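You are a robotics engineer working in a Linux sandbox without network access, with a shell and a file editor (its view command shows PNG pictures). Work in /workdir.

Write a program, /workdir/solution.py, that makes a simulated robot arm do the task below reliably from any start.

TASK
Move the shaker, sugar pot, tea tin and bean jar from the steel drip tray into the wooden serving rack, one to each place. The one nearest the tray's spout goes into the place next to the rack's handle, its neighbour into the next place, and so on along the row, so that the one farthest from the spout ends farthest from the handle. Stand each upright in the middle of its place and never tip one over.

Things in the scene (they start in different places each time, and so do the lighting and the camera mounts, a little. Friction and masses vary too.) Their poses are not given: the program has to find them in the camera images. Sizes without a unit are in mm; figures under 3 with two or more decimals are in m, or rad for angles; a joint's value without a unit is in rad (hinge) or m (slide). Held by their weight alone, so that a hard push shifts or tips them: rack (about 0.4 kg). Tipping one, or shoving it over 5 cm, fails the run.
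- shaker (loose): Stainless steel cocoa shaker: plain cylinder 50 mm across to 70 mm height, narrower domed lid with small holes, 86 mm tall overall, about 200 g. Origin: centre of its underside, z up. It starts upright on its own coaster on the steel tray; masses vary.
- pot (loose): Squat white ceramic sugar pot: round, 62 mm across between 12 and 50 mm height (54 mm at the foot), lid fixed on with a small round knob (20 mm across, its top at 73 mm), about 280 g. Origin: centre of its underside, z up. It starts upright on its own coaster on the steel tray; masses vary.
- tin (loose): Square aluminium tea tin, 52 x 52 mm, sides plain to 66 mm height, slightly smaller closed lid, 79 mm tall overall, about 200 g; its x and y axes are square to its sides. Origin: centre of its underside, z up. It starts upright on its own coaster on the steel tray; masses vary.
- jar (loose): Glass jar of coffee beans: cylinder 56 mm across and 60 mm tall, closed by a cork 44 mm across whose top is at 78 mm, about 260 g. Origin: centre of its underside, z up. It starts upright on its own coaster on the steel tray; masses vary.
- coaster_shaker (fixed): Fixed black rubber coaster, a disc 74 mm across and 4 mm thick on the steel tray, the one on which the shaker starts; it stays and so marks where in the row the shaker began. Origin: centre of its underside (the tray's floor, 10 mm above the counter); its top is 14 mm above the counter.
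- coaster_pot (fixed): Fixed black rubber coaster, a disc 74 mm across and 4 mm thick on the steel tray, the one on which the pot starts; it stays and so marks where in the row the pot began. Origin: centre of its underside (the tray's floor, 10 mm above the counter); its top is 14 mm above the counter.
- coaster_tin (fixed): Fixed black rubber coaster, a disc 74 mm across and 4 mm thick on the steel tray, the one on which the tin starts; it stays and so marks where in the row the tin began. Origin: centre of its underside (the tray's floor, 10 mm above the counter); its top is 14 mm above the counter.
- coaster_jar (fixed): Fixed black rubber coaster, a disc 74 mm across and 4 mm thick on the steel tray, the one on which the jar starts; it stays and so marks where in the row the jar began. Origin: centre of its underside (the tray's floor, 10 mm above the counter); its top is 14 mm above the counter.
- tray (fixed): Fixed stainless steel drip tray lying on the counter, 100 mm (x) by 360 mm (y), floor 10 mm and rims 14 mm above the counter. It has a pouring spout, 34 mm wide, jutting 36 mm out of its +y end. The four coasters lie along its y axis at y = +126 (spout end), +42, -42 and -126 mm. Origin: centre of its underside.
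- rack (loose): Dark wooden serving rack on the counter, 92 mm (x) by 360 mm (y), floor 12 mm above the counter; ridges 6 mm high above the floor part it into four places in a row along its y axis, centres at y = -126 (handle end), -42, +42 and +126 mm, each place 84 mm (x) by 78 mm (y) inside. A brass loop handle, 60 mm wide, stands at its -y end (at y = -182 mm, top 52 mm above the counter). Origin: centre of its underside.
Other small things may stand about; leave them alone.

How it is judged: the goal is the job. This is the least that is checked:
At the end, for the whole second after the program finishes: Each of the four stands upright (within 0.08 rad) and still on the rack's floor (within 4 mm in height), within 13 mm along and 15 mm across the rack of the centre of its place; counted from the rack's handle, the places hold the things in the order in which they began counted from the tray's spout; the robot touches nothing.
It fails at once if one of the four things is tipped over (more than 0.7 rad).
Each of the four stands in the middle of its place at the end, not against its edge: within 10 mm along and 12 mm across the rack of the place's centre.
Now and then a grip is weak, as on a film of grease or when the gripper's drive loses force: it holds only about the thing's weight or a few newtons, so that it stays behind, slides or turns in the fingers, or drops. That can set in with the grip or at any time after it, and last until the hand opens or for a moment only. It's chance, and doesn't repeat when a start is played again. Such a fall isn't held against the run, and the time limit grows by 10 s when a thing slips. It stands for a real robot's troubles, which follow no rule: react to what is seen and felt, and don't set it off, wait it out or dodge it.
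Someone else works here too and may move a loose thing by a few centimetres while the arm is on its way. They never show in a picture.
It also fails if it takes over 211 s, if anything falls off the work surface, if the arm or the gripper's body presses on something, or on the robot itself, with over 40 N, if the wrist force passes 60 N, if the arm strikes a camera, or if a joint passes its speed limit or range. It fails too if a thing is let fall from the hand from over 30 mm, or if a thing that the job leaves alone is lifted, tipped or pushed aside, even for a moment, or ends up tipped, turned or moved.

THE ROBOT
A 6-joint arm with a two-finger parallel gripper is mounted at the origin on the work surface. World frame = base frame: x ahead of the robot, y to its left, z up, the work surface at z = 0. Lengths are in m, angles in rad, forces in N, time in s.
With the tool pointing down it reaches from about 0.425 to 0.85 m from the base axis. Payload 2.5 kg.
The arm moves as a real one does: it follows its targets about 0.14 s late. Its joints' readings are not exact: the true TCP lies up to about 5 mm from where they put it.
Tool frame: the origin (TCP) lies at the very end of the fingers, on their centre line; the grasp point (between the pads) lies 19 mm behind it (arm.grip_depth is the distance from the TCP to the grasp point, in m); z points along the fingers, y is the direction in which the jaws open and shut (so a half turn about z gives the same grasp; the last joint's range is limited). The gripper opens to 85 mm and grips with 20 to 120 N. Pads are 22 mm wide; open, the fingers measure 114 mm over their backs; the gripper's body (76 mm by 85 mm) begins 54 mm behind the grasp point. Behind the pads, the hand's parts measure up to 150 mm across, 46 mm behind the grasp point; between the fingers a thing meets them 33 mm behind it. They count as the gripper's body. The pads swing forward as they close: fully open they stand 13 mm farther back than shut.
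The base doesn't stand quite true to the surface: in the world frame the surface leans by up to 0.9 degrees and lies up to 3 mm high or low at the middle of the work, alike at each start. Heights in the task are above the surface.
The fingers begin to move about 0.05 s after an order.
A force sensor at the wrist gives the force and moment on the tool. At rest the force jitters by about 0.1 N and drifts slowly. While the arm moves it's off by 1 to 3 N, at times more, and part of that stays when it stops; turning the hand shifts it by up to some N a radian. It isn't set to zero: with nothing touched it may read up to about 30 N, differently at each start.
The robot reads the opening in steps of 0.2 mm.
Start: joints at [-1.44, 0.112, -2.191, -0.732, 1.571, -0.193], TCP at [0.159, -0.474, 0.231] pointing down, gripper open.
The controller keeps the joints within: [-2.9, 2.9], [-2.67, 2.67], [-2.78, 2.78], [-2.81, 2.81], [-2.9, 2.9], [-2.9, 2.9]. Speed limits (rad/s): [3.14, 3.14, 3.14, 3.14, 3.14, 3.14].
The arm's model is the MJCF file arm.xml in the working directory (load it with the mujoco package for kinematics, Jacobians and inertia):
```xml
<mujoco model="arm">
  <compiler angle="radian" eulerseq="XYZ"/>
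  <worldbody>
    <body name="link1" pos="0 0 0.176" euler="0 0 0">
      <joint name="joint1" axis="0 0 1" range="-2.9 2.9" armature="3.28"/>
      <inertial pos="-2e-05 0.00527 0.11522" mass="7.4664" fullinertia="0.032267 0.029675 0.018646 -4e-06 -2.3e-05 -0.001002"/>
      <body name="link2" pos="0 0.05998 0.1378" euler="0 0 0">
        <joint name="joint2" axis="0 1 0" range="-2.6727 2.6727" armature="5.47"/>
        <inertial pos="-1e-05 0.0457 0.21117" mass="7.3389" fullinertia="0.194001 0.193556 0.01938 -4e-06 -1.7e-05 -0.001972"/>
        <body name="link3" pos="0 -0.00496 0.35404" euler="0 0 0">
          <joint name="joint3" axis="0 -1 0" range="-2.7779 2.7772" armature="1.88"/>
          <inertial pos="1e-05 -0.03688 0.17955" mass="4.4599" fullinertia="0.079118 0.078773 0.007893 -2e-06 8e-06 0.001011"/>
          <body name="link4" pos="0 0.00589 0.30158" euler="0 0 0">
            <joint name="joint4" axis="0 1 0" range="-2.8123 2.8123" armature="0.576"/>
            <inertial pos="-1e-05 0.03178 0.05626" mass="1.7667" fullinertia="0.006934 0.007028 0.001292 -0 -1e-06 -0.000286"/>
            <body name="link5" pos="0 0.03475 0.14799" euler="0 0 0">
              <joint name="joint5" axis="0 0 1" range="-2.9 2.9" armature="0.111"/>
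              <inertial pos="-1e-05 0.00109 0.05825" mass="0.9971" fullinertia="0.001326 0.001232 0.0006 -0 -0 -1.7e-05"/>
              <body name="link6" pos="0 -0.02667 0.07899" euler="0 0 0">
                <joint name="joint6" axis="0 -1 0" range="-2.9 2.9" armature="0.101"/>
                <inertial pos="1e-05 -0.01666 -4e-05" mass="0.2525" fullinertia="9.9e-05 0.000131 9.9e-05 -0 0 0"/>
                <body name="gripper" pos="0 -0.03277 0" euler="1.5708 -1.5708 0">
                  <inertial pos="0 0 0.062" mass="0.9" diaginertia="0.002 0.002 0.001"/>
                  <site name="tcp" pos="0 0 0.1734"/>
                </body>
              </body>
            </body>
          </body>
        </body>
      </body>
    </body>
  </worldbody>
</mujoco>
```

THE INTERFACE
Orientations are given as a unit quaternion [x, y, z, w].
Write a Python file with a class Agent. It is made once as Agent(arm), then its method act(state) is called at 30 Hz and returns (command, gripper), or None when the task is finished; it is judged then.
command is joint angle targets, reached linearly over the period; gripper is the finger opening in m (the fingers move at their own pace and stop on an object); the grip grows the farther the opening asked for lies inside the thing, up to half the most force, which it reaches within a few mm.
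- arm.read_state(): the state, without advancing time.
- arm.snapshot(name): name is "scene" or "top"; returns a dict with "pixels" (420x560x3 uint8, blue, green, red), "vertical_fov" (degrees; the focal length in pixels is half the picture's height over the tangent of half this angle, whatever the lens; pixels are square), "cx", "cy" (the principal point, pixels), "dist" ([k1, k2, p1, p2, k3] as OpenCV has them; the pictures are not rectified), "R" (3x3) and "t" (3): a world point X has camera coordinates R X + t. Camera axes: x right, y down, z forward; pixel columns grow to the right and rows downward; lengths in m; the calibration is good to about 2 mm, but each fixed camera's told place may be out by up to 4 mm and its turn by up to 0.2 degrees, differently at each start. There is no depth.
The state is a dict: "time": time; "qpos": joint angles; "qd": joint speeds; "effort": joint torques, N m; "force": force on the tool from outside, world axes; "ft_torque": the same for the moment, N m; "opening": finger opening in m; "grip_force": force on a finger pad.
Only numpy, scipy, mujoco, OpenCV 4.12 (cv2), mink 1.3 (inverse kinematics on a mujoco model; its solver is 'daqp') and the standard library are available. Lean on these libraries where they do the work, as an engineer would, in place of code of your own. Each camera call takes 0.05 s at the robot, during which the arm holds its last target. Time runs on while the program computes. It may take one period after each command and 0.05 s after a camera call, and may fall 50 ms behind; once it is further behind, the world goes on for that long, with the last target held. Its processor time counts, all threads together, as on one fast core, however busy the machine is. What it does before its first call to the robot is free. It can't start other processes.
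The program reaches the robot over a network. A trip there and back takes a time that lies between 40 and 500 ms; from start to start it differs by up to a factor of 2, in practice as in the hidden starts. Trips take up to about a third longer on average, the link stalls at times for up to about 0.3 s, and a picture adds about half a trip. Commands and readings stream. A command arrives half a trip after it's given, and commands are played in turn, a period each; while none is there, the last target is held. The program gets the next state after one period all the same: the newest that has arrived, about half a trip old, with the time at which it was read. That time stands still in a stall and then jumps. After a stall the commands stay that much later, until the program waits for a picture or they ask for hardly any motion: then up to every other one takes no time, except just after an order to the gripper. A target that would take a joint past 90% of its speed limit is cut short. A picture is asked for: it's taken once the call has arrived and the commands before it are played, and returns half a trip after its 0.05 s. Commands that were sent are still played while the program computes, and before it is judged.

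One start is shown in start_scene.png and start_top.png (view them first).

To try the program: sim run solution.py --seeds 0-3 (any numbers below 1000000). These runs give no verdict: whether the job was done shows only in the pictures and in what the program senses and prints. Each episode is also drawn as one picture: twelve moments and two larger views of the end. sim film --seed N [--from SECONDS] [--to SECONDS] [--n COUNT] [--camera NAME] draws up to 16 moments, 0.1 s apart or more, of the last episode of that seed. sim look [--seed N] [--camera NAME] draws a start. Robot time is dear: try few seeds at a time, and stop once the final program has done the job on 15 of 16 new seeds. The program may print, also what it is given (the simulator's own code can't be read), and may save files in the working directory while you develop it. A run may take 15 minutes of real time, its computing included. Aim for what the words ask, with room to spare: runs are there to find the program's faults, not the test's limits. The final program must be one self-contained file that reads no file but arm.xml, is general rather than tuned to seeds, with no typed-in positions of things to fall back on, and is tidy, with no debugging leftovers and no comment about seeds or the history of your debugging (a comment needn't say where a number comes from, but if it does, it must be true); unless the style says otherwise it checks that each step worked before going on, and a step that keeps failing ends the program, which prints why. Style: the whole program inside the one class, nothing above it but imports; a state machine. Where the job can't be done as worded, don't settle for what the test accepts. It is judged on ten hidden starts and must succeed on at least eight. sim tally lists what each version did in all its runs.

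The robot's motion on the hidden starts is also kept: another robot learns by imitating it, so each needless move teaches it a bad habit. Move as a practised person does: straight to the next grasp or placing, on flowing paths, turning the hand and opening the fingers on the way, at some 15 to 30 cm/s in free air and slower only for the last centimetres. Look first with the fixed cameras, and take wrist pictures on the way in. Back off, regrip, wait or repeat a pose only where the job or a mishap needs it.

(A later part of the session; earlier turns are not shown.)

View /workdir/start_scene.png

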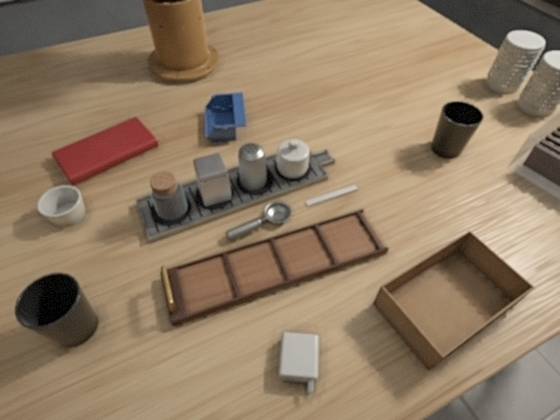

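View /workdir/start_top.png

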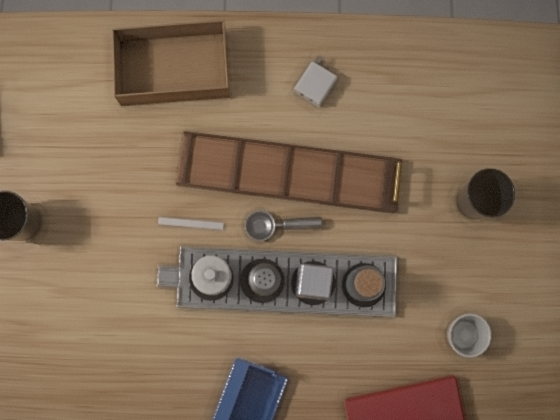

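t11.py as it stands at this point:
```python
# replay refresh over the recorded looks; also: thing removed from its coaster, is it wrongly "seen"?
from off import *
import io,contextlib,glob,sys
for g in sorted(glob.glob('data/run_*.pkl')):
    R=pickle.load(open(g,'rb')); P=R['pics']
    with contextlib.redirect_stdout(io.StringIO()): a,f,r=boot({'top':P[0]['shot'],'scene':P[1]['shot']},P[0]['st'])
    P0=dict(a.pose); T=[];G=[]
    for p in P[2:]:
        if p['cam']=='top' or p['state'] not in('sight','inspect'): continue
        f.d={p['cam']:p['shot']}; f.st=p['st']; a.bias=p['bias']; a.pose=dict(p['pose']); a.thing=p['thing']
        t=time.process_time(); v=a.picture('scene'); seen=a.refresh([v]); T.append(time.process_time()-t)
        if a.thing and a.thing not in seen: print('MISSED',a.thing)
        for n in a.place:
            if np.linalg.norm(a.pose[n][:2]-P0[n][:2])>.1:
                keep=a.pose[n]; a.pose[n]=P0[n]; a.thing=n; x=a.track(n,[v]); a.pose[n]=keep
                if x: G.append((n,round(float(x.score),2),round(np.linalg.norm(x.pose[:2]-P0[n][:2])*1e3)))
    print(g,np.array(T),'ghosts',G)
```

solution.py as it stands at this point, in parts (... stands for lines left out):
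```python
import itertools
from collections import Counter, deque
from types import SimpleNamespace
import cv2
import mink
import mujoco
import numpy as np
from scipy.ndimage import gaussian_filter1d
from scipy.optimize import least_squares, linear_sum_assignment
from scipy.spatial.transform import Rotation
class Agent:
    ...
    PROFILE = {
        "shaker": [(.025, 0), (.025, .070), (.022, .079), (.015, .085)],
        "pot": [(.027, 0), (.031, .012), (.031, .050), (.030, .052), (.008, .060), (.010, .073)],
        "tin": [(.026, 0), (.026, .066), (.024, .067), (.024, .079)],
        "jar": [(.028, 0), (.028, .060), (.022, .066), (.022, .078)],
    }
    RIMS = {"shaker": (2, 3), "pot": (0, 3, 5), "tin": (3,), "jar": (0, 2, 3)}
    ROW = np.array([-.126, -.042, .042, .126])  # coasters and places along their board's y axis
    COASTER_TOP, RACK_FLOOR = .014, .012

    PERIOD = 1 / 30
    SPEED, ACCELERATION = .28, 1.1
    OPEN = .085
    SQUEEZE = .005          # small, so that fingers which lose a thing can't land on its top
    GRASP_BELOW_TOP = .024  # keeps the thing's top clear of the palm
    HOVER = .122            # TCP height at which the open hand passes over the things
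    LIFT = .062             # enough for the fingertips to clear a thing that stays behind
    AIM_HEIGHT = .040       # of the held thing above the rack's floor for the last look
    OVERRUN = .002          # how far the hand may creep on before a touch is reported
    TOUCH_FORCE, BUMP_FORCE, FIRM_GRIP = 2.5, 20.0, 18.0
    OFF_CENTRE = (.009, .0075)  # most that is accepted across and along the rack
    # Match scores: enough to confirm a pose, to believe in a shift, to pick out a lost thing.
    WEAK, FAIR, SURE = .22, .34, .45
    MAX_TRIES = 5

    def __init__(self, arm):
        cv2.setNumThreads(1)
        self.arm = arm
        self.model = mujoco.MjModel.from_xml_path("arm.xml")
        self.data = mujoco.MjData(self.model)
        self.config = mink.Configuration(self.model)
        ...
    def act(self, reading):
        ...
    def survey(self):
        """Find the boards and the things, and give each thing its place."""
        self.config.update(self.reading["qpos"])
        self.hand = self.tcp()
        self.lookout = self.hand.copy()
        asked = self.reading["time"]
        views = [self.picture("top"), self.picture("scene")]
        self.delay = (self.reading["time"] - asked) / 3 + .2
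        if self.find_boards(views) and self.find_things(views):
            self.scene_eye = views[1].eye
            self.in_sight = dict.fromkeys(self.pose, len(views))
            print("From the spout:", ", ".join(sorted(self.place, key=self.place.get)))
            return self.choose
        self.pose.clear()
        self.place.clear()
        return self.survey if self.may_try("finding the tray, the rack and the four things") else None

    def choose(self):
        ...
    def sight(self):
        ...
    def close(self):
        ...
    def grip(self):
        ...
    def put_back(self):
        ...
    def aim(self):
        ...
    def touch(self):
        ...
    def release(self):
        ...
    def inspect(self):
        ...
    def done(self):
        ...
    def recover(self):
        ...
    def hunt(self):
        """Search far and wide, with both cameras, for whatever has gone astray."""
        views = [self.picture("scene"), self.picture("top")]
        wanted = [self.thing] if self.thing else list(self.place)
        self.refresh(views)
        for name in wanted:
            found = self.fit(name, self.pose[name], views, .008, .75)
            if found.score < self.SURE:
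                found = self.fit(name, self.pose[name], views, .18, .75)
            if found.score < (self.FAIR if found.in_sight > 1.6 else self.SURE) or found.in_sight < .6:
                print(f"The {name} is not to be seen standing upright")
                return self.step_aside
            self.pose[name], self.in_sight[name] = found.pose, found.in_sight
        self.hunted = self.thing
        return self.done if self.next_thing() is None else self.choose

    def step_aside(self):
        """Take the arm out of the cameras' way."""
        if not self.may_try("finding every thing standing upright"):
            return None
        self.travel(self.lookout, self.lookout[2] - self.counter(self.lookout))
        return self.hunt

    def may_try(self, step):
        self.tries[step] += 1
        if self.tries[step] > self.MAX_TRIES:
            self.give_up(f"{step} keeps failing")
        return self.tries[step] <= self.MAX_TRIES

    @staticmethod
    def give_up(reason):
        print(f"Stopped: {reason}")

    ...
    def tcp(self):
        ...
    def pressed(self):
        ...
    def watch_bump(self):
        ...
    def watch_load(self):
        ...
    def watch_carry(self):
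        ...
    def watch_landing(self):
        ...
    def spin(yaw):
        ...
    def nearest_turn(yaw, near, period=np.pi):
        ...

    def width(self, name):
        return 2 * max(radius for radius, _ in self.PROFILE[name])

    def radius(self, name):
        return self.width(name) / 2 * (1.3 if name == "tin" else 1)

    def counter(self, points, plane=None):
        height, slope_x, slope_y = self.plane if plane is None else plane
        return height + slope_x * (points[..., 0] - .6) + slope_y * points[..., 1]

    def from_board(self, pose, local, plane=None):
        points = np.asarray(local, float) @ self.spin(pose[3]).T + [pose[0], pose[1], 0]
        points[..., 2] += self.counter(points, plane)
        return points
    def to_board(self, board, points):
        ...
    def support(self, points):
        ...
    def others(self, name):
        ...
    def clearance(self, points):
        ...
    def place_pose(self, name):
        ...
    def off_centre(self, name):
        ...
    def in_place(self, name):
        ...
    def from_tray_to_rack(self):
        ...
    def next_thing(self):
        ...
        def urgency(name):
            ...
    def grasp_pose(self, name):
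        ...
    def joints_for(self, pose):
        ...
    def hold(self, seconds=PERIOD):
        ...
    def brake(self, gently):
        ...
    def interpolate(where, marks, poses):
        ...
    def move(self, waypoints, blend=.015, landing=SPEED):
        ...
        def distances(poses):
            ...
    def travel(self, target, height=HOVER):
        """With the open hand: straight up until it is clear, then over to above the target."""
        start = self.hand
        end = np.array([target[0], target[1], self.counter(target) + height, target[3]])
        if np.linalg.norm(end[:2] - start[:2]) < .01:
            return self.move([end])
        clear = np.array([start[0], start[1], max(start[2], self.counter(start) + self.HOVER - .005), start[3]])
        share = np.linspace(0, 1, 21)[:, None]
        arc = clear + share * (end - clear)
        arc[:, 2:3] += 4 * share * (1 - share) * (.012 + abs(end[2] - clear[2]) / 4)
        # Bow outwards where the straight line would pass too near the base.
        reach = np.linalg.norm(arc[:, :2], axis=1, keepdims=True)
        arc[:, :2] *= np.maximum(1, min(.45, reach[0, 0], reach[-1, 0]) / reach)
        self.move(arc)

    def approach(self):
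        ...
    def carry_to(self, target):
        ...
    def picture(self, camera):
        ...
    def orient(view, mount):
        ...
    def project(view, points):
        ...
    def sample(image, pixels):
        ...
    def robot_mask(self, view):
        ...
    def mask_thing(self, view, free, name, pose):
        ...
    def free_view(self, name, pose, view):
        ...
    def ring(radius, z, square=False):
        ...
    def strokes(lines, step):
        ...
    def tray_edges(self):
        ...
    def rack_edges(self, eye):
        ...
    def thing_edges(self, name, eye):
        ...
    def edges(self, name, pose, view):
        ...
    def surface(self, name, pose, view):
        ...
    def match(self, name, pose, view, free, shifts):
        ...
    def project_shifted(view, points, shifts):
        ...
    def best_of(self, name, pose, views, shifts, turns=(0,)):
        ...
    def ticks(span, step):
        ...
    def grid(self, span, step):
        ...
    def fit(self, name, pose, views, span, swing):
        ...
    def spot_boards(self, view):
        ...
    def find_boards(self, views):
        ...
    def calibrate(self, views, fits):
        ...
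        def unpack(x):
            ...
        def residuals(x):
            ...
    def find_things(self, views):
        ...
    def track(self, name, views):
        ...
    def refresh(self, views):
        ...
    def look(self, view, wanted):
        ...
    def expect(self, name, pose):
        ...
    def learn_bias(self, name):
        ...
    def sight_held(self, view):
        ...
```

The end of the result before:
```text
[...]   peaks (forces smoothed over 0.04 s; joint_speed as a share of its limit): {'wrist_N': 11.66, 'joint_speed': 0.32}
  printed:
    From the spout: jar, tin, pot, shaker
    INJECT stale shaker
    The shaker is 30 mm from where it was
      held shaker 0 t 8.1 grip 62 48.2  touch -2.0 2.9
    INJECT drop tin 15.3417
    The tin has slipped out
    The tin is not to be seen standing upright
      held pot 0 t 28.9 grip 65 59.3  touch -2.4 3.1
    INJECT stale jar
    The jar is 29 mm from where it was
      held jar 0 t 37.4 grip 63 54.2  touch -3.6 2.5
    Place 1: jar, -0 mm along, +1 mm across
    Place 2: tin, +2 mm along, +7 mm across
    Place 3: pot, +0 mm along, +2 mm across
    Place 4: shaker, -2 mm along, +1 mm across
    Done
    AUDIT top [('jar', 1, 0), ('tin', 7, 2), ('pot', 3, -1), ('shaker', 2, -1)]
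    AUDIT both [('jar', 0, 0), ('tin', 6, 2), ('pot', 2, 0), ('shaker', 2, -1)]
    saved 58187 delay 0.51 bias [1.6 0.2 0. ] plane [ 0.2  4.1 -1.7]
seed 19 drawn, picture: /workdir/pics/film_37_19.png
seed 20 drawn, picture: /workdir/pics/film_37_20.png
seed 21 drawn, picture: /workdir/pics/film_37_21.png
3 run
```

```bash
cd /workdir; sim film --seed 19 --from 16.4 --to 17.6 --n 12;  sim film --seed 20 --from 15.1 --to 16.3 --n 12; python -c "
import cv2,numpy as np,pickle
ims=[]
for k in (38336,101028):
    P=pickle.load(open(f'data/run_{k}.pkl','rb'))['pics']; ims.append(np.hstack([cv2.resize(p['shot']['pixels'][80:360,100:460],None,fx=2.3,fy=2.3) for p in P[-2:]]))
cv2.imwrite('pics/z.png',np.vstack(ims))"
```

View /workdir/pics/z.png

```text
picture: /workdir/pics/part_1_19.png
picture: /workdir/pics/part_2_20.png
```

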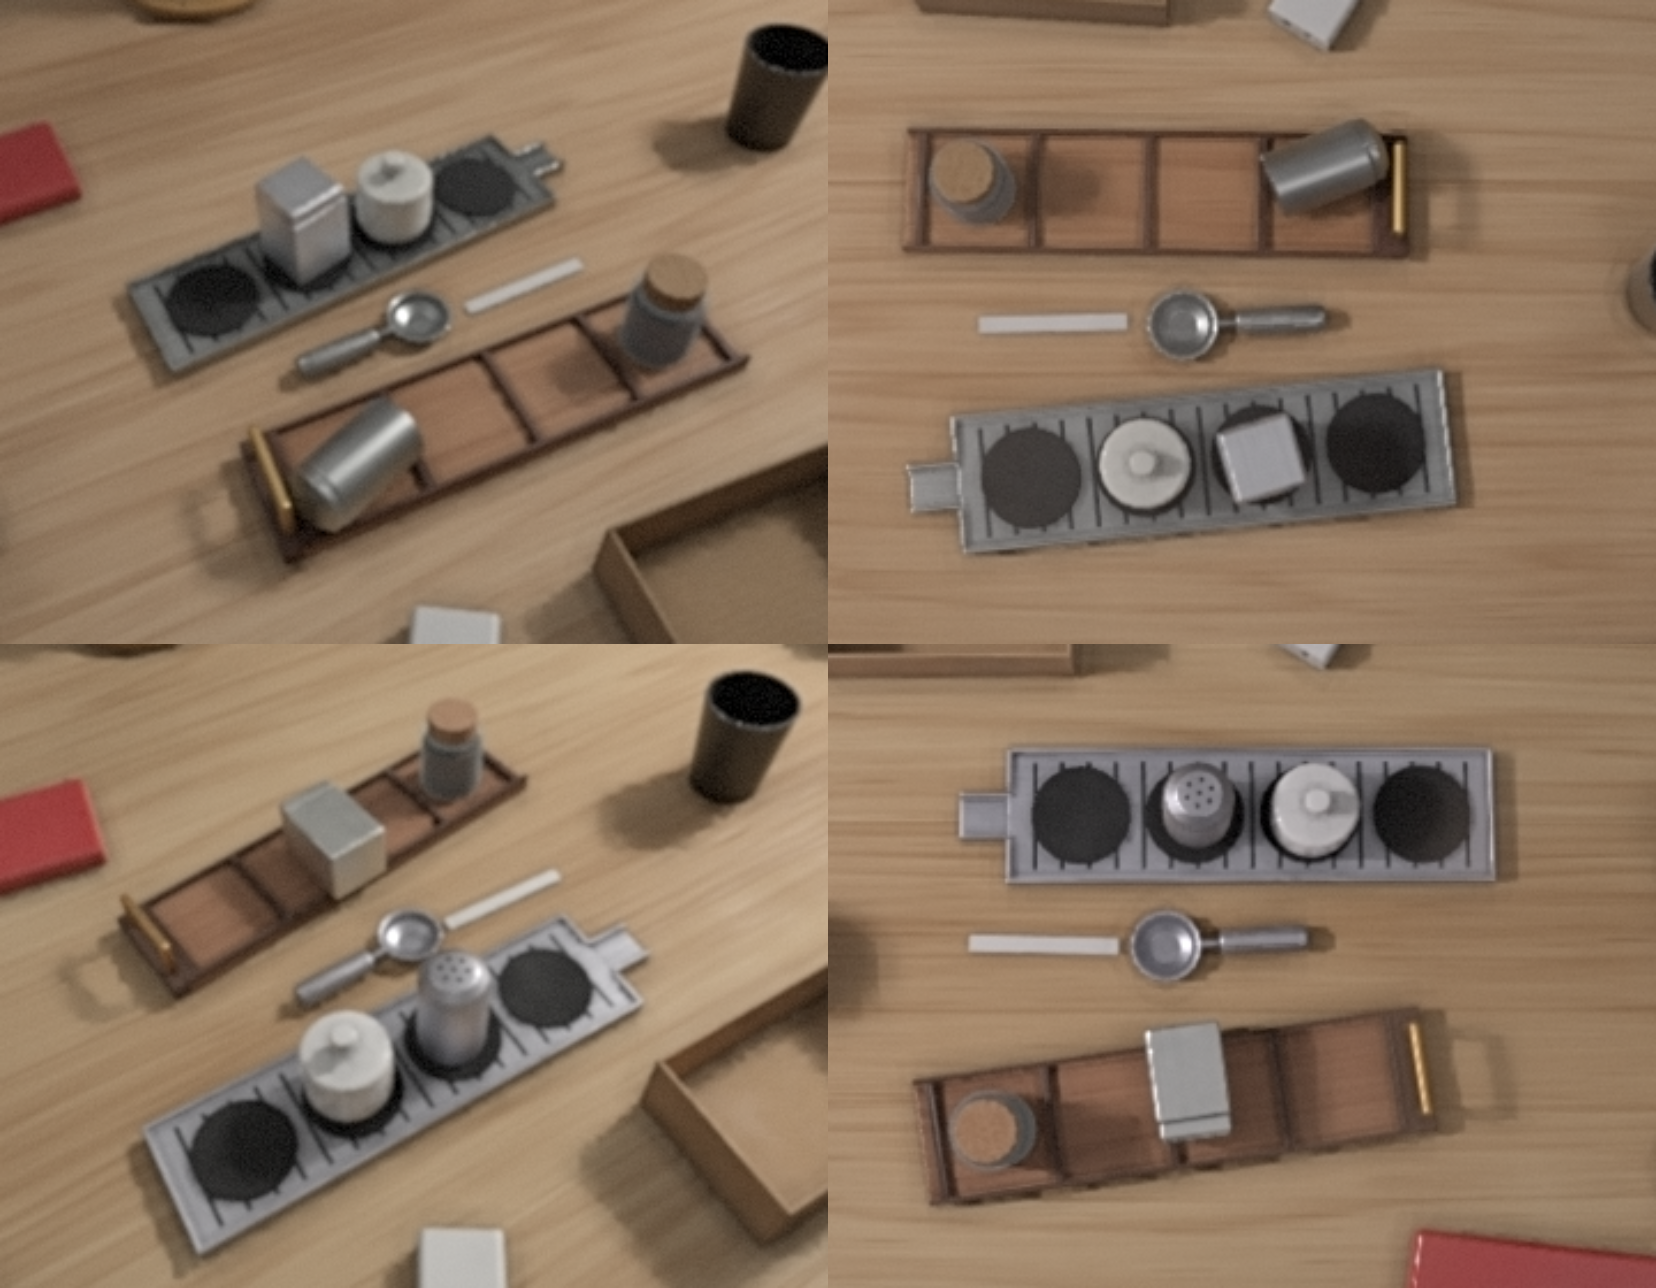

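View /workdir/pics/part_1_19.png

View /workdir/pics/part_2_20.png

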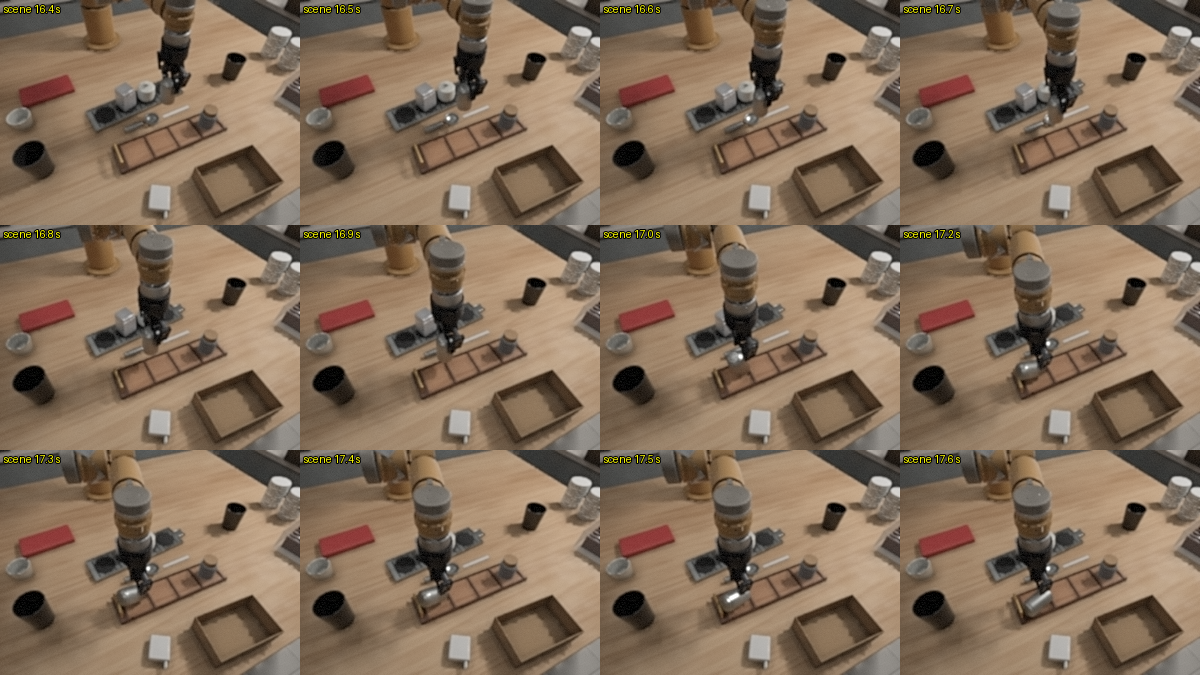

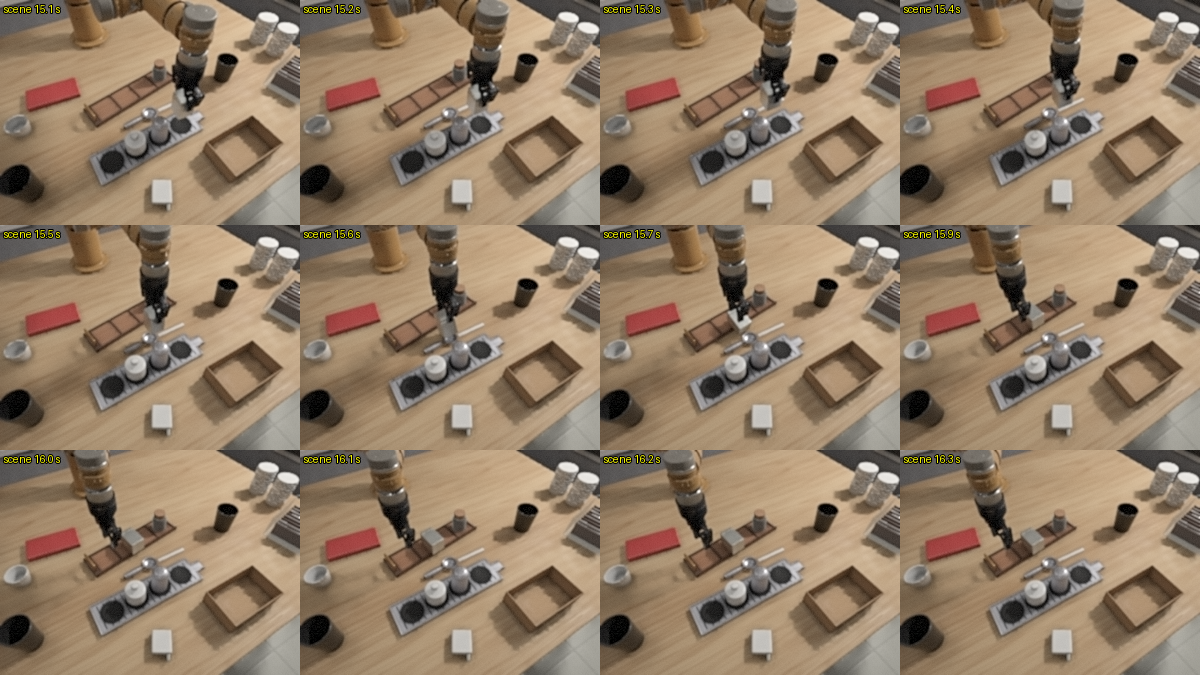

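```bash
cd /workdir; python - <<'E'
s=open('solution.py').read()
def rep(a,b,n=1):
    global s
    assert s.count(a)==n,(s.count(a),a); s=s.replace(a,b)
rep('''        if not self.may_try("finding every thing standing upright"):''','''        if not self.may_try(self.SEARCH, limit=2):''')
rep("        self.hunted = self.thing\n","        self.hunted = self.thing\n        del self.tries[self.SEARCH]\n")
rep('''    def may_try(self, step):
        self.tries[step] += 1
        if self.tries[step] > self.MAX_TRIES:
            self.give_up(f"{step} keeps failing")
        return self.tries[step] <= self.MAX_TRIES''','''    def may_try(self, step, limit=5):
        self.tries[step] += 1
        if self.tries[step] > limit:
            self.give_up(f"{step} keeps failing")
        return self.tries[step] <= limit''')
rep("    MAX_TRIES = 5\n",'    SEARCH = "the search for a thing that is hidden or has fallen over"\n')
rep("(.009, .0075)  #","(.009, .008)   #")
rep("    PERIOD = 1 / 30\n","    PERIOD = 1 / 30\n    NEAR_REACH, MID_REACH = .45, .6\n")
rep("(points[..., 0] - .6)","(points[..., 0] - self.MID_REACH)")
rep("min(.45, reach","min(self.NEAR_REACH, reach")
rep('''        self.delay = (self.reading["time"] - asked) / 3 + .2''','''        # A picture takes one and a half trips; the arm's own lag comes on top of a trip.
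        self.delay = (self.reading["time"] - asked) / 3 + .2''')
rep('''    def counter(self, points, plane=None):
''','''    def counter(self, points, plane=None):
        """Height of the counter's surface under these points."""
''')
open('solution.py','w').write(s)
E
sed -n '/- cameras$/,$p' solution.py; awk 'length>120{print FILENAME": "FNR}' solution.py
```

```text
    # ------------------------------------------------------------------ cameras

    def picture(self, camera):
        shot = self.arm.snapshot(camera)
        self.reading = self.arm.read_state()
        height, width = shot["pixels"].shape[:2]
        focal = height / 2 / np.tan(np.radians(shot["vertical_fov"]) / 2)
        K = np.array([[focal, 0, shot["cx"]], [0, focal, shot["cy"]], [0, 0, 1]])
        if camera not in self.lens:
            self.lens[camera] = cv2.initUndistortRectifyMap(
                K, np.asarray(shot["dist"]), None, K, (width, height), cv2.CV_32FC1)
        image = cv2.remap(shot["pixels"], *self.lens[camera], cv2.INTER_CUBIC, borderMode=cv2.BORDER_REPLICATE)
        # Log brightness, red against blue, green against both: shadows change only the first.
        mix = np.float32([[1 / 3, 1 / 3, 1 / 3], [-1, 0, 1], [-.5, 1, -.5]])
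        colour = cv2.transform(cv2.GaussianBlur(np.log(np.float32(image) + 40), (0, 0), .7), mix)
        gx, gy = (cv2.Sobel(colour, -1, *order, scale=1 / 8) for order in ((1, 0), (0, 1)))
        tensor = cv2.merge([cv2.transform(a * b, np.float32([[1, 1.5, 1.5]]))
                            for a, b in ((gx, gx), (gx, gy), (gy, gy))])
        slope = cv2.merge([g[..., 0] + 2 * g[..., 1] for g in (gx, gy)])
        view = SimpleNamespace(camera=camera, K=K, R=np.asarray(shot["R"]), t=np.asarray(shot["t"]),
                               colour=colour, tensor=tensor, slope=slope)
        self.orient(view, self.mount[camera])
        view.free = self.robot_mask(view)
        return view

    @staticmethod
    def orient(view, mount):
        """Apply a correction (shift, rotation vector) to the camera's told pose."""
        view.eye = mount[:3] - view.R.T @ view.t
        view.M = view.K @ Rotation.from_rotvec(mount[3:]).as_matrix() @ view.R

    @staticmethod
    def project(view, points):
        p = (points - view.eye) @ view.M.T
        return p[..., :2] / p[..., 2:]

    @staticmethod
    def sample(image, pixels):
        return cv2.remap(image, np.float32(pixels), None, cv2.INTER_LINEAR)

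    def robot_mask(self, view):
        """1 where the robot, taken as chains of spheres, leaves the view free."""
        tcp, half = self.tcp(), self.reading["opening"] / 2
        chains = [[(0, .085, .040), (0, .17, .043), (0, .27, .045)]]
        chains += [[(side * (half + .005), .014, .013), (side * (half + .010), .045, .016),
                    (side * (half + .024), .065, .021), (side * .03, .10, .022)] for side in (-1, 1)]
        chains = [[(*tcp[:3] + self.spin(tcp[3]) @ [x, 0, z], r) for x, z, r in chain] for chain in chains]
        chains.append([(*self.data.body(f"link{i}").xpos, r) for i, r in ((3, .08), (4, .08), (5, .05), (6, .045))])
        free = np.ones(view.colour.shape[:2], np.float32)
        for chain in chains:
            spheres = np.vstack([np.linspace(a, b, 8) for a, b in itertools.pairwise(chain)])
            depths = (spheres[:, :3] - view.eye) @ view.M[2]
            for pixel, depth, radius in zip(self.project(view, spheres[:, :3]), depths, spheres[:, 3]):
                if depth > .1:
                    cv2.circle(free, np.int32(pixel.round()), round(view.K[0, 0] * radius / depth), 0, -1)
        return free

    def mask_thing(self, view, free, name, pose):
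        solid = np.vstack([self.ring(radius + .002, z, name == "tin") for radius, z in self.PROFILE[name]])
        pixels = self.project(view, solid @ self.spin(pose[3]).T + pose[:3])
        cv2.fillConvexPoly(free, cv2.convexHull(np.int32(pixels.round())), 0)

    def free_view(self, name, pose, view):
        """1 where neither the robot nor another thing stands before this one."""
        free = view.free.copy()
        distance = np.linalg.norm(view.eye[:2] - pose[:2]) if name in self.PROFILE else np.inf
        for other in self.others(name):
            if np.linalg.norm(view.eye[:2] - self.pose[other][:2]) < distance:
                self.mask_thing(view, free, other, self.pose[other])
        return free

    # ------------------------------------------------------------------ models

    @staticmethod
    def ring(radius, z, square=False):
        count = 4 if square else max(8, int(radius / .0008))
        angle = (np.arange(count + 1) + .5) * 2 * np.pi / count
        radius *= np.sqrt(2) if square else 1
        return np.c_[radius * np.cos(angle), radius * np.sin(angle), np.full(count + 1, z)]

    @staticmethod
    def strokes(lines, step):
        """Evenly spaced points on polylines, and the tangents there."""
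        starts = np.vstack([line[:-1] for line in lines])
        spans = np.vstack([line[1:] for line in lines]) - starts
        lengths = np.linalg.norm(spans, axis=1)
        counts = np.maximum(1, np.round(lengths / step)).astype(int)
        index = np.repeat(np.arange(len(counts)), counts)
        share = (np.arange(len(index)) - (np.cumsum(counts) - counts)[index] + .5) / counts[index]
        return starts[index] + share[:, None] * spans[index], (spans / lengths[:, None])[index]

    def tray_edges(self):
        """Like the rack's, these edges run with the darker or greyer side on their left."""
        half = [(.05, -.18), (.05, .18), (.017, .18), (.017, .216)]
        outline = [(x, y, .012) for x, y in half + [(-x, y) for x, y in half[::-1]] + half[:1]]
        return self.strokes([outline] + [self.ring(.037, .013) + [0, y, 0] for y in self.ROW], .008)

    def rack_edges(self, eye):
        """A ridge shows its foot on the side that faces the camera, its crest on the other."""
        foot, crest = self.RACK_FLOOR, self.RACK_FLOOR + .006
        z = 0 if eye[1] < -.186 else crest
        rails, ridges = [], [[(-.046, -.186, z), (.046, -.186, z)]]
        for side in (-1, 1):
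            z = 0 if side * eye[0] > .046 else crest
            rails.append([(side * .046, -side * .18, z), (side * .046, side * .18, z)])
            ridges.append([(-side * .03, side * .004 - .182, .049), (side * .03, side * .004 - .182, .049)])
            for y in self.ROW:
                z = foot if side * eye[0] < .042 else crest
                rails.append([(side * .042, y + side * .036, z), (side * .042, y - side * .036, z)])
                z = foot if side * (eye[1] - y) < .039 else crest
                ridges.append([(-side * .039, y + side * .039, z), (side * .039, y + side * .039, z)])
        return map(np.vstack, zip(self.strokes(rails, .015), self.strokes(ridges, .008)))

    def thing_edges(self, name, eye):
        """The rims and flanks that the thing doesn't itself hide.

        Metal mirrors what it stands on, so its foot is left out once it is known to stand.
        """
        profile, square = np.array(self.PROFILE[name]), name == "tin"
        if square:
            flanks = list(itertools.product((-.96, .96), repeat=2))  # its corners are rounded
        else:
            flanks = np.outer([1, -1], [-eye[1], eye[0]]) / np.hypot(*eye[:2])
        rims = self.RIMS[name] if name in self.pose else {0, *self.RIMS[name]}
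        body = profile[profile[:, 0] > .015]
        lines = [self.ring(*profile[i], square) for i in rims]
        lines += [np.c_[np.outer(body[:, 0], flank), body[:, 1]] for flank in flanks]
        points, tangents = self.strokes(lines, .005)
        rays = points[:, None] + np.outer(np.arange(.003, .09, .004), eye / np.linalg.norm(eye))
        reach = np.linalg.norm(rays[..., :2], axis=2, ord=np.inf if square else 2)
        hidden = (reach < np.interp(rays[..., 2], profile[:, 1], profile[:, 0], right=0) - .0005).any(axis=1)
        return points[~hidden], tangents[~hidden]

    def edges(self, name, pose, view):
        turn = self.spin(pose[3])
        eye = (view.eye - pose[:3]) @ turn
        if name in self.PROFILE:
            points, tangents = self.thing_edges(name, eye)
            return points @ turn.T + pose[:3], tangents @ turn.T
        points, tangents = self.tray_edges() if name == "tray" else self.rack_edges(eye)
        return self.from_board(pose, points), tangents @ turn.T

    def surface(self, name, pose, view):
        """Points where a thing's colours are sampled: its top and, for the scene camera, its front."""
        radius, z = self.PROFILE[name][3]
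        points = [self.ring(.02, z)[:-1:3] * [share * radius / .02, share * radius / .02, 1] for share in (.8, .4)]
        if view.camera == "scene":
            toward = view.eye - pose[:3]
            angles = np.arctan2(toward[1], toward[0]) + self.ticks(.9, .45)
            radius = self.width(name) / 2
            points += [np.c_[radius * np.cos(angles), radius * np.sin(angles), np.full(5, z)] for z in (.012, .026, .04, .052)]
        return np.vstack(points) + pose[:3]

    # ------------------------------------------------------------------ fitting

    def match(self, name, pose, view, free, shifts):
        """For each shift of the pose: the evidence in the view, and the share of edges in sight."""
        points, tangents = self.edges(name, pose, view)
        along = self.project(view, points + .001 * tangents) - self.project(view, points)
        lengths = np.linalg.norm(along, axis=1)
        tx, ty = np.float32(along.T / lengths)
        weights = np.float32(lengths / lengths.sum())
        pixels = self.project_shifted(view, points, shifts)
        if name in self.PROFILE:
            xx, xy, yy = cv2.split(self.sample(view.tensor, pixels))
            across = xx * ty * ty - 2 * xy * tx * ty + yy * tx * tx
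            strength = np.sqrt(np.maximum(across - 4 * (xx + yy - across), 0))
            sharpness = strength / (strength + .02) - .15
        else:
            gx, gy = cv2.split(self.sample(view.slope, pixels))
            strength = gy * tx - gx * ty
            sharpness = strength / (np.abs(strength) + .06)
        in_sight = self.sample(free, pixels)
        evidence = (in_sight * sharpness) @ weights
        if (name, view.camera) in self.skin:
            pixels = self.project_shifted(view, self.surface(name, pose, view), shifts)
            unlike = (self.sample(view.colour, pixels) - self.skin[name, view.camera]) / np.float32([.35, .2, .08])
            likeness = np.exp(-(unlike ** 2).sum(axis=2))
            evidence += .3 * (self.sample(free, pixels) * (likeness - .5)).mean(axis=1)
        return evidence, in_sight @ weights

    @staticmethod
    def project_shifted(view, points, shifts):
        a, b = np.float32(view.M @ (points - view.eye).T), np.float32(view.M @ shifts.T)
        u, v, w = a[:, None, :] + b[:, :, None]
        return cv2.merge([u / w, v / w])

    def best_of(self, name, pose, views, shifts, turns=(0,)):
        """The best pose among the shifts and turns, with its score and its share in sight."""
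        masks = [self.free_view(name, pose, view) for view in views]
        evidence, in_sight = np.array([
            np.sum([self.match(name, pose + [0, 0, 0, turn], view, free, shifts)
                    for view, free in zip(views, masks)], axis=0) for turn in turns]).transpose(1, 0, 2)
        i, j = np.unravel_index(np.argmax(evidence / np.sqrt(in_sight + .2)), evidence.shape)
        return SimpleNamespace(pose=pose + [*shifts[j], turns[i]], in_sight=in_sight[i, j],
                               score=evidence[i, j] / max(in_sight[i, j], .3))

    @staticmethod
    def ticks(span, step):
        return np.arange(-round(span / step), round(span / step) + 1) * step

    def grid(self, span, step):
        x, y = np.meshgrid(*2 * [self.ticks(span, step)])
        return np.c_[x.ravel(), y.ravel(), np.zeros(x.size)]

    def fit(self, name, pose, views, span, swing):
        """Search within span and swing of a pose, coarsely and then finely."""
        swing = swing if name in ("tray", "rack", "tin") else 0
        step = .002 if span < .015 else .003
        turn_step = step / (.018 if name == "tin" else .13)
        shifts = self.grid(span, step)
        if name in self.PROFILE and span > .02:
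            # A thing stands on whatever is beneath it, and never inside another.
            points = pose[:3] + shifts
            shifts[:, 2] = self.counter(points) + self.support(points) - pose[2]
            for other in self.others(name):
                apart = np.linalg.norm(pose[:2] + shifts[:, :2] - self.pose[other][:2], axis=1)
                shifts = shifts[apart > .045]
        found = self.best_of(name, pose, views, shifts, self.ticks(swing, turn_step))
        return self.best_of(name, found.pose, views, self.grid(step, step / 4),
                            self.ticks(turn_step * 2 / 3 if swing else 0, turn_step / 3))

    def spot_boards(self, view):
        """Rough poses of the grey tray and the dark rack in the view, flattened onto the counter."""
        x, y = np.meshgrid(np.abs(np.arange(-64, 64) + .5), np.abs(np.arange(-200, 200) + .5))  # mm
        tray = -1.0 * ((x < 50) & (y < 180))
        rack = -1.0 * ((x < 46) & (y < 180)) + .7 * ((x < 42) & (y < 165) & (np.abs(y % 84 - 42) < 39))
        patterns = [cv2.resize(np.float32(p), None, fx=.25, fy=.25, interpolation=cv2.INTER_AREA) for p in (rack, tray)]
        rows, columns = patterns[0].shape
        x, y = np.meshgrid(self.ticks(.3, .004), self.ticks(.4, .004))
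        grid = np.dstack([x, y, np.zeros_like(x)])
        centre = view.eye - view.M[2] * (view.eye[2] - self.COASTER_TOP) / view.M[2, 2]
        found = {"rack": [], "tray": []}
        for yaw in np.radians(np.arange(-90, 90, 3)):
            points = grid @ self.spin(yaw).T + centre
            pixels = self.project_shifted(view, points[0], points[:, 0] - points[0, 0])
            flat = cv2.remap(view.colour, pixels, None, cv2.INTER_LINEAR, borderMode=cv2.BORDER_REPLICATE)
            for name, pattern, channel in zip(found, patterns, cv2.split(flat)):
                _, score, _, (u, v) = cv2.minMaxLoc(cv2.matchTemplate(channel, pattern, cv2.TM_CCOEFF_NORMED))
                middle = (points[v, u] + points[v + rows - 1, u + columns - 1]) / 2
                found[name].append((score, middle[0], middle[1], 0, yaw))
        return {name: np.array(max(poses)[1:]) for name, poses in found.items()}

    def find_boards(self, views):
        top = views[0]
        fits = {}
        for name, rough in self.spot_boards(top).items():
            # The spout is greyer, and the brass handle yellower, than the board's other end.
            mark = [(x, .2, .01) if name == "tray" else (x, -.182, .05) for x in self.ticks(.01, .005)]
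            marks = np.array([mark + np.array([0, y, 0]) for y in self.ticks(.006, .002)])
            ways = [self.fit(name, rough + [0, 0, 0, turn], [top], .012, .04) for turn in (0, np.pi)]
            tints = [self.sample(top.colour, self.project(top, self.from_board(way.pose, marks)))[..., 1].mean(axis=1)
                     for way in ways]
            way = ways[np.argmin(np.mean(tints, axis=1)) if name == "tray" else np.argmax(np.max(tints, axis=1))]
            if way.score < self.WEAK:
                return False
            fits[name] = [way.pose, self.fit(name, way.pose, views[1:], .014, .02).pose]
        self.calibrate(views, fits)
        return True

    def calibrate(self, views, fits):
        """Make both cameras agree on the boards: their mounts, the counter's lean, the poses."""
        marks = np.array([(0, y, self.COASTER_TOP) for y in self.ROW])
        seen = [[self.project(view, self.from_board(poses[i], marks)) for poses in fits.values()]
                for i, view in enumerate(views)]
        spread = np.r_[2 * ([.002] * 3 + [.0015] * 3), .002, .01, .008]

        def unpack(x):
            poses = np.array([poses[0] for poses in fits.values()])
            poses[:, [0, 1, 3]] += x[15:].reshape(2, 3)
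            return x[:12].reshape(2, 6), x[12:15], poses

        def residuals(x):
            mounts, plane, poses = unpack(x)
            errors = [x[:15] / spread]
            for view, mount, pixels in zip(views, mounts, seen):
                self.orient(view, mount)
                expected = [self.project(view, self.from_board(pose, marks, plane)) for pose in poses]
                errors.append(np.ravel(np.subtract(expected, pixels)) / .5)
            return np.concatenate(errors)

        mounts, self.plane, poses = unpack(least_squares(residuals, np.zeros(21), x_scale=.002, method="lm").x)
        for view, mount in zip(views, mounts):
            self.mount[view.camera] = mount
            self.orient(view, mount)
        self.pose.update(zip(fits, poses))

    def find_things(self, views):
        """Tell which thing stands on which coaster by its outline, and the jar by its reddish cork too."""
        tray, names = self.pose["tray"], list(self.PROFILE)
        coasters = [np.array([*self.from_board(tray, [0, y, self.COASTER_TOP]), tray[3]]) for y in self.ROW[::-1]]
        fits = [[self.fit(name, coaster, views, .008, .3) for name in names] for coaster in coasters]
        scores = np.array([[fit.score for fit in row] for row in fits])
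        jar, top = names.index("jar"), views[0]
        corks = np.array([self.surface("jar", row[jar].pose, top) for row in fits])
        scores[:, jar] += .5 * self.sample(top.colour, self.project(top, corks))[..., 1].mean(axis=1)
        for i, j in zip(*linear_sum_assignment(scores, maximize=True)):
            if fits[i][j].score < self.WEAK:
                return False
            self.place[names[j]], self.pose[names[j]] = i, fits[i][j].pose
        for name, view in itertools.product(names, views):
            pixels = self.project(view, self.surface(name, self.pose[name], view))
            self.skin[name, view.camera] = self.sample(view.colour, pixels[None])
        return True

    def track(self, name, views):
        """Find a loose thing again: where it was, unless it fits clearly better close by."""
        old, rack = self.pose[name], name == "rack"
        here = self.fit(name, old, views, .006, .02 if rack else .08)
        if here.in_sight < .45 and name not in ("rack", self.thing):
            return None
        there = self.fit(name, old, views, .054, 0)
        if np.linalg.norm(there.pose[:2] - old[:2]) > .005 or here.score < self.SURE:
            there = self.fit(name, there.pose, views, .015, .2 if rack else .75)
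            if there.score > here.score + .04 and there.in_sight > .8 * here.in_sight:
                here = there
        shifted = np.linalg.norm(here.pose[:2] - old[:2]) > .012
        believed = here.score > (self.FAIR if shifted else self.WEAK)
        return here if believed and here.in_sight > (.3 if rack or here.score > self.SURE else .45) else None

    def refresh(self, views):
        """Bring the loose things' poses up to date; return the names of those that were seen."""
        seen = set()
        for name in ["rack", *self.others(None)]:
            if not (found := self.track(name, views)):
                continue
            seen.add(name)
            change = found.pose - self.pose[name]
            shift = np.linalg.norm(change[:2])
            if shift > .01:
                print(f"The {name} is {shift * 1000:.0f} mm from where it was")
            # What has not moved keeps the pose from the best view of it.
            moved = shift > .006 or abs(change[3]) > (.04 if name == "rack" else .12)
            if moved or found.in_sight > self.in_sight[name]:
                self.pose[name], self.in_sight[name] = found.pose, found.in_sight
        return seen

    def look(self, view, wanted):
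        """Refresh from the scene camera's view, and from the top one too if that leaves a doubt."""
        seen = self.refresh([view])
        astray = any(self.support(self.pose[name]) == self.RACK_FLOOR and not self.in_place(name)
                     for name in self.others(self.thing))
        if astray or wanted - seen:
            seen |= self.refresh([view, self.picture("top")])
        return seen

    def expect(self, name, pose):
        """Note where a thing should be; any sighting of it will overrule this."""
        self.pose[name], self.in_sight[name] = pose, 0

    def learn_bias(self, name):
        """The jaws centre a thing, so its miss across the rack is the hand's own error."""
        miss = np.clip(self.off_centre(name)[0], -.01, .01)
        change = .6 * miss * self.spin(self.pose["rack"][3])[:, 0]
        self.bias = self.bias + change
        self.hand = self.hand + [*change, 0]

    def sight_held(self, view):
        """How far the thing has slid down in the fingers; 0 if that can't be made out."""
        pose = self.tcp() - [0, 0, self.hang, 0]
        shifts = np.array(list(itertools.product([0], self.ticks(.004, .001), np.arange(-.04, .006, .001))))
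        found = self.best_of(self.thing, pose, [view], shifts @ self.spin(pose[3]).T)
        return max(0, pose[2] - found.pose[2]) if found.score > self.WEAK else 0
solution.py: 688
```

```bash
cd /workdir; python - <<'E'
s=open('solution.py').read()
def rep(a,b,n=1):
    global s
    assert s.count(a)==n,(s.count(a),a); s=s.replace(a,b)
def between(a,b,new):
    global s
    i=s.index(a); j=s.index(b,i); s=s[:i]+new+s[j:]
between("        radius, z = self.PROFILE[name][3]","    # ------------------------------------------------------------------ fitting",'''        def arc(radius, z, angles):
            return np.c_[radius * np.cos(angles), radius * np.sin(angles), np.full(len(angles), z)]

        radius, height = self.PROFILE[name][3]
        points = [arc(share * radius, height, np.arange(9) * 2 * np.pi / 9) for share in (.8, .4)]
        if view.camera == "scene":
            toward = view.eye - pose[:3]
            front = np.arctan2(toward[1], toward[0]) + self.ticks(.9, .45)
            points += [arc(self.width(name) / 2, z, front) for z in (.012, .026, .04, .052)]
        return np.vstack(points) + pose[:3]

''')
rep("WEAK, FAIR, SURE = .22,","WEAK, FAIR, SURE = .18,")
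between("        if here.in_sight < .45 and name","    def refresh(",'''        if here.in_sight < self.ENOUGH_IN_SIGHT and name not in ("rack", self.thing):
            return None
        there = self.fit(name, old, views, .054, 0)
        if np.linalg.norm(there.pose[:2] - old[:2]) > .005 or here.score < self.SURE:
            there = self.fit(name, there.pose, views, .015, .2 if rack else .75)
            if there.score > here.score + (.08 if rack else .04) and there.in_sight > .8 * here.in_sight:
                here = there
        shifted = np.linalg.norm(here.pose[:2] - old[:2]) > .012
        believed = here.score > (self.FAIR if shifted and not rack else self.WEAK)
        enough = self.LEAST_IN_SIGHT if rack or here.score > self.SURE else self.ENOUGH_IN_SIGHT
        return here if believed and here.in_sight > enough else None

''')
rep("max(in_sight[i, j], .3)","max(in_sight[i, j], self.LEAST_IN_SIGHT)")
rep("    SEARCH =","    LEAST_IN_SIGHT, ENOUGH_IN_SIGHT = .3, .45  # shares of an outline, summed over the views\n    SEARCH =")
rep('''    def picture(self, camera):
''','''    def picture(self, camera):
        """Take a picture; return it rectified, with its gradients and what the robot hides."""
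''')
rep('''    def edges(self, name, pose, view):
''','''    def edges(self, name, pose, view):
        """World points on the edges that this camera sees, and their tangents."""
''')
rep('''    def project_shifted(view, points, shifts):
''','''    def project_shifted(view, points, shifts):
        """Pixels of the points, one row for each shift."""
''')
rep('''            xx, xy, yy = cv2.split''','''            # Any contrast counts, as long as it runs along the edge.
            xx, xy, yy = cv2.split''')
rep('''            gx, gy = cv2.split(self.sample(view.slope''','''            # On a board, the contrast must also go the right way.
            gx, gy = cv2.split(self.sample(view.slope''')
rep('''    def find_boards(self, views):
''','''    def find_boards(self, views):
        """Fit the tray and the rack, the right way round, in both views."""
''')
open('solution.py','w').write(s)
E
awk 'length>120{print FILENAME": "FNR}' solution.py; export OMP_NUM_THREADS=1 OPENBLAS_NUM_THREADS=1; sed -i "s/a.thing=p\['thing'\]$/a.thing=p['thing']; a.hand=np.zeros(4)/" t11.py; python t11.py 2>&1 | cut -c1-200 | tail -50; sim run solution.py --seeds 100-107
```

```text
The rack is 25 mm from where it was
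The jar is 35 mm from where it was
data/run_101028.pkl [0.05 0.04] ghosts []
data/run_106507.pkl [0.04 0.04 0.05 0.05 0.05 0.05 0.05 0.05] ghosts [('jar', 0.18, 11), ('pot', 0.35, 49)]
data/run_118928.pkl [0.04 0.04 0.05 0.05 0.05] ghosts []
data/run_1803.pkl [0.05 0.06 0.05 0.05 0.05 0.06 0.06 0.05 0.06 0.04 0.05] ghosts [('jar', 0.19, 6), ('jar', 0.2, 5), ('jar', 0.2, 5), ('jar', 0.19, 5), ('jar', 0.2, 5), ('jar', 0.18, 4)]
data/run_20872.pkl [0.04 0.04 0.04 0.05 0.04] ghosts [('jar', 0.19, 10)]
data/run_20903.pkl [0.04 0.04 0.05 0.05 0.05 0.05 0.05 0.05 0.05] ghosts []
The rack is 31 mm from where it was
data/run_22637.pkl [0.06 0.05 0.05 0.05 0.05 0.05] ghosts [('jar', 0.28, 8)]
data/run_25369.pkl [0.05 0.06 0.04 0.06 0.05 0.06 0.05] ghosts []
data/run_30384.pkl [0.04 0.05 0.06 0.06 0.06] ghosts [('jar', 0.18, 10), ('jar', 0.29, 10)]
data/run_3520.pkl [0.05 0.03 0.04 0.05 0.05 0.06] ghosts []
data/run_36911.pkl [0.04 0.05 0.05 0.05 0.05 0.05] ghosts []
The jar is 29 mm from where it was
data/run_38336.pkl [0.04 0.04] ghosts []
The rack is 23 mm from where it was
data/run_42816.pkl [0.05 0.05 0.05 0.05 0.06] ghosts []
data/run_47285.pkl [0.04 0.04 0.06 0.06 0.06] ghosts []
data/run_47533.pkl [0.04 0.05 0.05 0.06 0.05] ghosts [('pot', 0.39, 49), ('pot', 0.4, 49), ('jar', 0.2, 9)]
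data/run_50579.pkl [0.05 0.05 0.06 0.04 0.06 0.06] ghosts []
The rack is 20 mm from where it was
data/run_51928.pkl [0.05 0.05 0.05 0.05 0.05] ghosts [('pot', 0.35, 31), ('pot', 0.37, 32)]
The shaker is 30 mm from where it was
The jar is 29 mm from where it was
data/run_58187.pkl [0.04 0.04 0.04 0.05 0.05] ghosts [('pot', 0.37, 34), ('jar', 0.2, 5)]
data/run_58569.pkl [0.05 0.06 0.04 0.05 0.05] ghosts []
data/run_70905.pkl [0.04 0.04 0.05 0.04 0.04] ghosts []
seed 100: ran (48.05 s, 0.76 s of it while the program computed)
  peaks (forces smoothed over 0.04 s; joint_speed as a share of its limit): {'wrist_N': 19.35, 'joint_speed': 0.32}
  printed:
    From the spout: tin, shaker, pot, jar
    The tin has slipped out
    The grip on the tin went weak
    The tin has slipped out
    Place 1: tin, +3 mm along, -0 mm across
    Place 2: shaker, +0 mm along, +2 mm across
    Place 3: pot, +1 mm along, -1 mm across
    Place 4: jar, +1 mm along, -1 mm across
    Done
seed 101: ran (38.33 s, 0.68 s of it while the program computed)
  peaks (forces smoothed over 0.04 s; joint_speed as a share of its limit): {'wrist_N': 13.8, 'joint_speed': 0.34}
  printed:
    From the spout: jar, shaker, tin, pot
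    The grip on the jar went weak
    The jar has slipped out
    Place 1: jar, -2 mm along, +2 mm across
    Place 2: shaker, +0 mm along, -0 mm across
    Place 3: tin, -3 mm along, +3 mm across
    Place 4: pot, -3 mm along, +0 mm across
    Done
seed 102: ran (41.91 s, 0.84 s of it while the program computed)
  peaks (forces smoothed over 0.04 s; joint_speed as a share of its limit): {'wrist_N': 20.69, 'joint_speed': 0.31}; upsets: ['rack was moved 26 mm at 4.9 s']
  printed:
    From the spout: shaker, pot, jar, tin
    The rack is 26 mm from where it was
    The grip on the jar went weak
    The jar has slipped out
    Place 1: shaker, -0 mm along, +3 mm across
    Place 2: pot, +3 mm along, -1 mm across
    Place 3: jar, +2 mm along, +1 mm across
    Place 4: tin, +4 mm along, -4 mm across
    Done
seed 103: ran (40.62 s, 0.74 s of it while the program computed)
  peaks (forces smoothed over 0.04 s; joint_speed as a share of its limit): {'wrist_N': 21.13, 'joint_speed': 0.32}; upsets: ['rack was moved 18 mm at 3.6 s']
  printed:
    From the spout: tin, pot, shaker, jar
    The rack is 16 mm from where it was
    Place 1: tin, +0 mm along, +3 mm across
    Place 2: pot, +0 mm along, +1 mm across
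    Place 3: shaker, +1 mm along, +3 mm across
    Place 4: jar, -1 mm along, -1 mm across
    Done
seed 104: ran (35.38 s, 0.72 s of it while the program computed)
  peaks (forces smoothed over 0.04 s; joint_speed as a share of its limit): {'wrist_N': 24.7, 'joint_speed': 0.32}
  printed:
    From the spout: pot, shaker, tin, jar
    Place 1: pot, +2 mm along, -2 mm across
    Place 2: shaker, +1 mm along, -0 mm across
    Place 3: tin, -1 mm along, +2 mm across
    Place 4: jar, -1 mm along, -1 mm across
    Done
seed 105: ran (37.58 s, 0.7 s of it while the program computed)
  peaks (forces smoothed over 0.04 s; joint_speed as a share of its limit): {'wrist_N': 19.23, 'joint_speed': 0.34}; upsets: ['rack was moved 29 mm at 5.1 s']
  printed:
    From the spout: jar, shaker, tin, pot
    The rack is 30 mm from where it was
    Place 1: jar, +2 mm along, -0 mm across
    Place 2: shaker, +1 mm along, +1 mm across
    Place 3: tin, +2 mm along, +1 mm across
    Place 4: pot, +4 mm along, -2 mm across
    Done
seed 106: ran (47.74 s, 0.85 s of it while the program computed)
  peaks (forces smoothed over 0.04 s; joint_speed as a share of its limit): {'wrist_N': 18.61, 'joint_speed': 0.33}
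  printed:
    From the spout: pot, shaker, jar, tin
    The jar has slipped out
    The jar has slipped out
    Place 1: pot, -0 mm along, +1 mm across
    Place 2: shaker, -2 mm along, +2 mm across
    Place 3: jar, -2 mm along, -1 mm across
    Place 4: tin, -1 mm along, -0 mm across
    Done
seed 107: ran (38.45 s, 0.93 s of it while the program computed)
  peaks (forces smoothed over 0.04 s; joint_speed as a share of its limit): {'wrist_N': 14.52, 'joint_speed': 0.34}
  printed:
    From the spout: tin, jar, pot, shaker
    Place 1: tin, +3 mm along, +2 mm across
    Place 2: jar, +2 mm along, +3 mm across
    Place 3: pot, +1 mm along, +0 mm across
    Place 4: shaker, -2 mm along, +1 mm across
    Done
seed 100 drawn, picture: /workdir/pics/film_45_100.png
seed 101 drawn, picture: /workdir/pics/film_45_101.png
seed 102 drawn, picture: /workdir/pics/film_45_102.png
seed 103 drawn, picture: /workdir/pics/film_45_103.png
seed 104 drawn, picture: /workdir/pics/film_45_104.png
seed 105 drawn, picture: /workdir/pics/film_45_105.png
seed 106 drawn, picture: /workdir/pics/film_45_106.png
seed 107 drawn, picture: /workdir/pics/film_45_107.png
8 run
```

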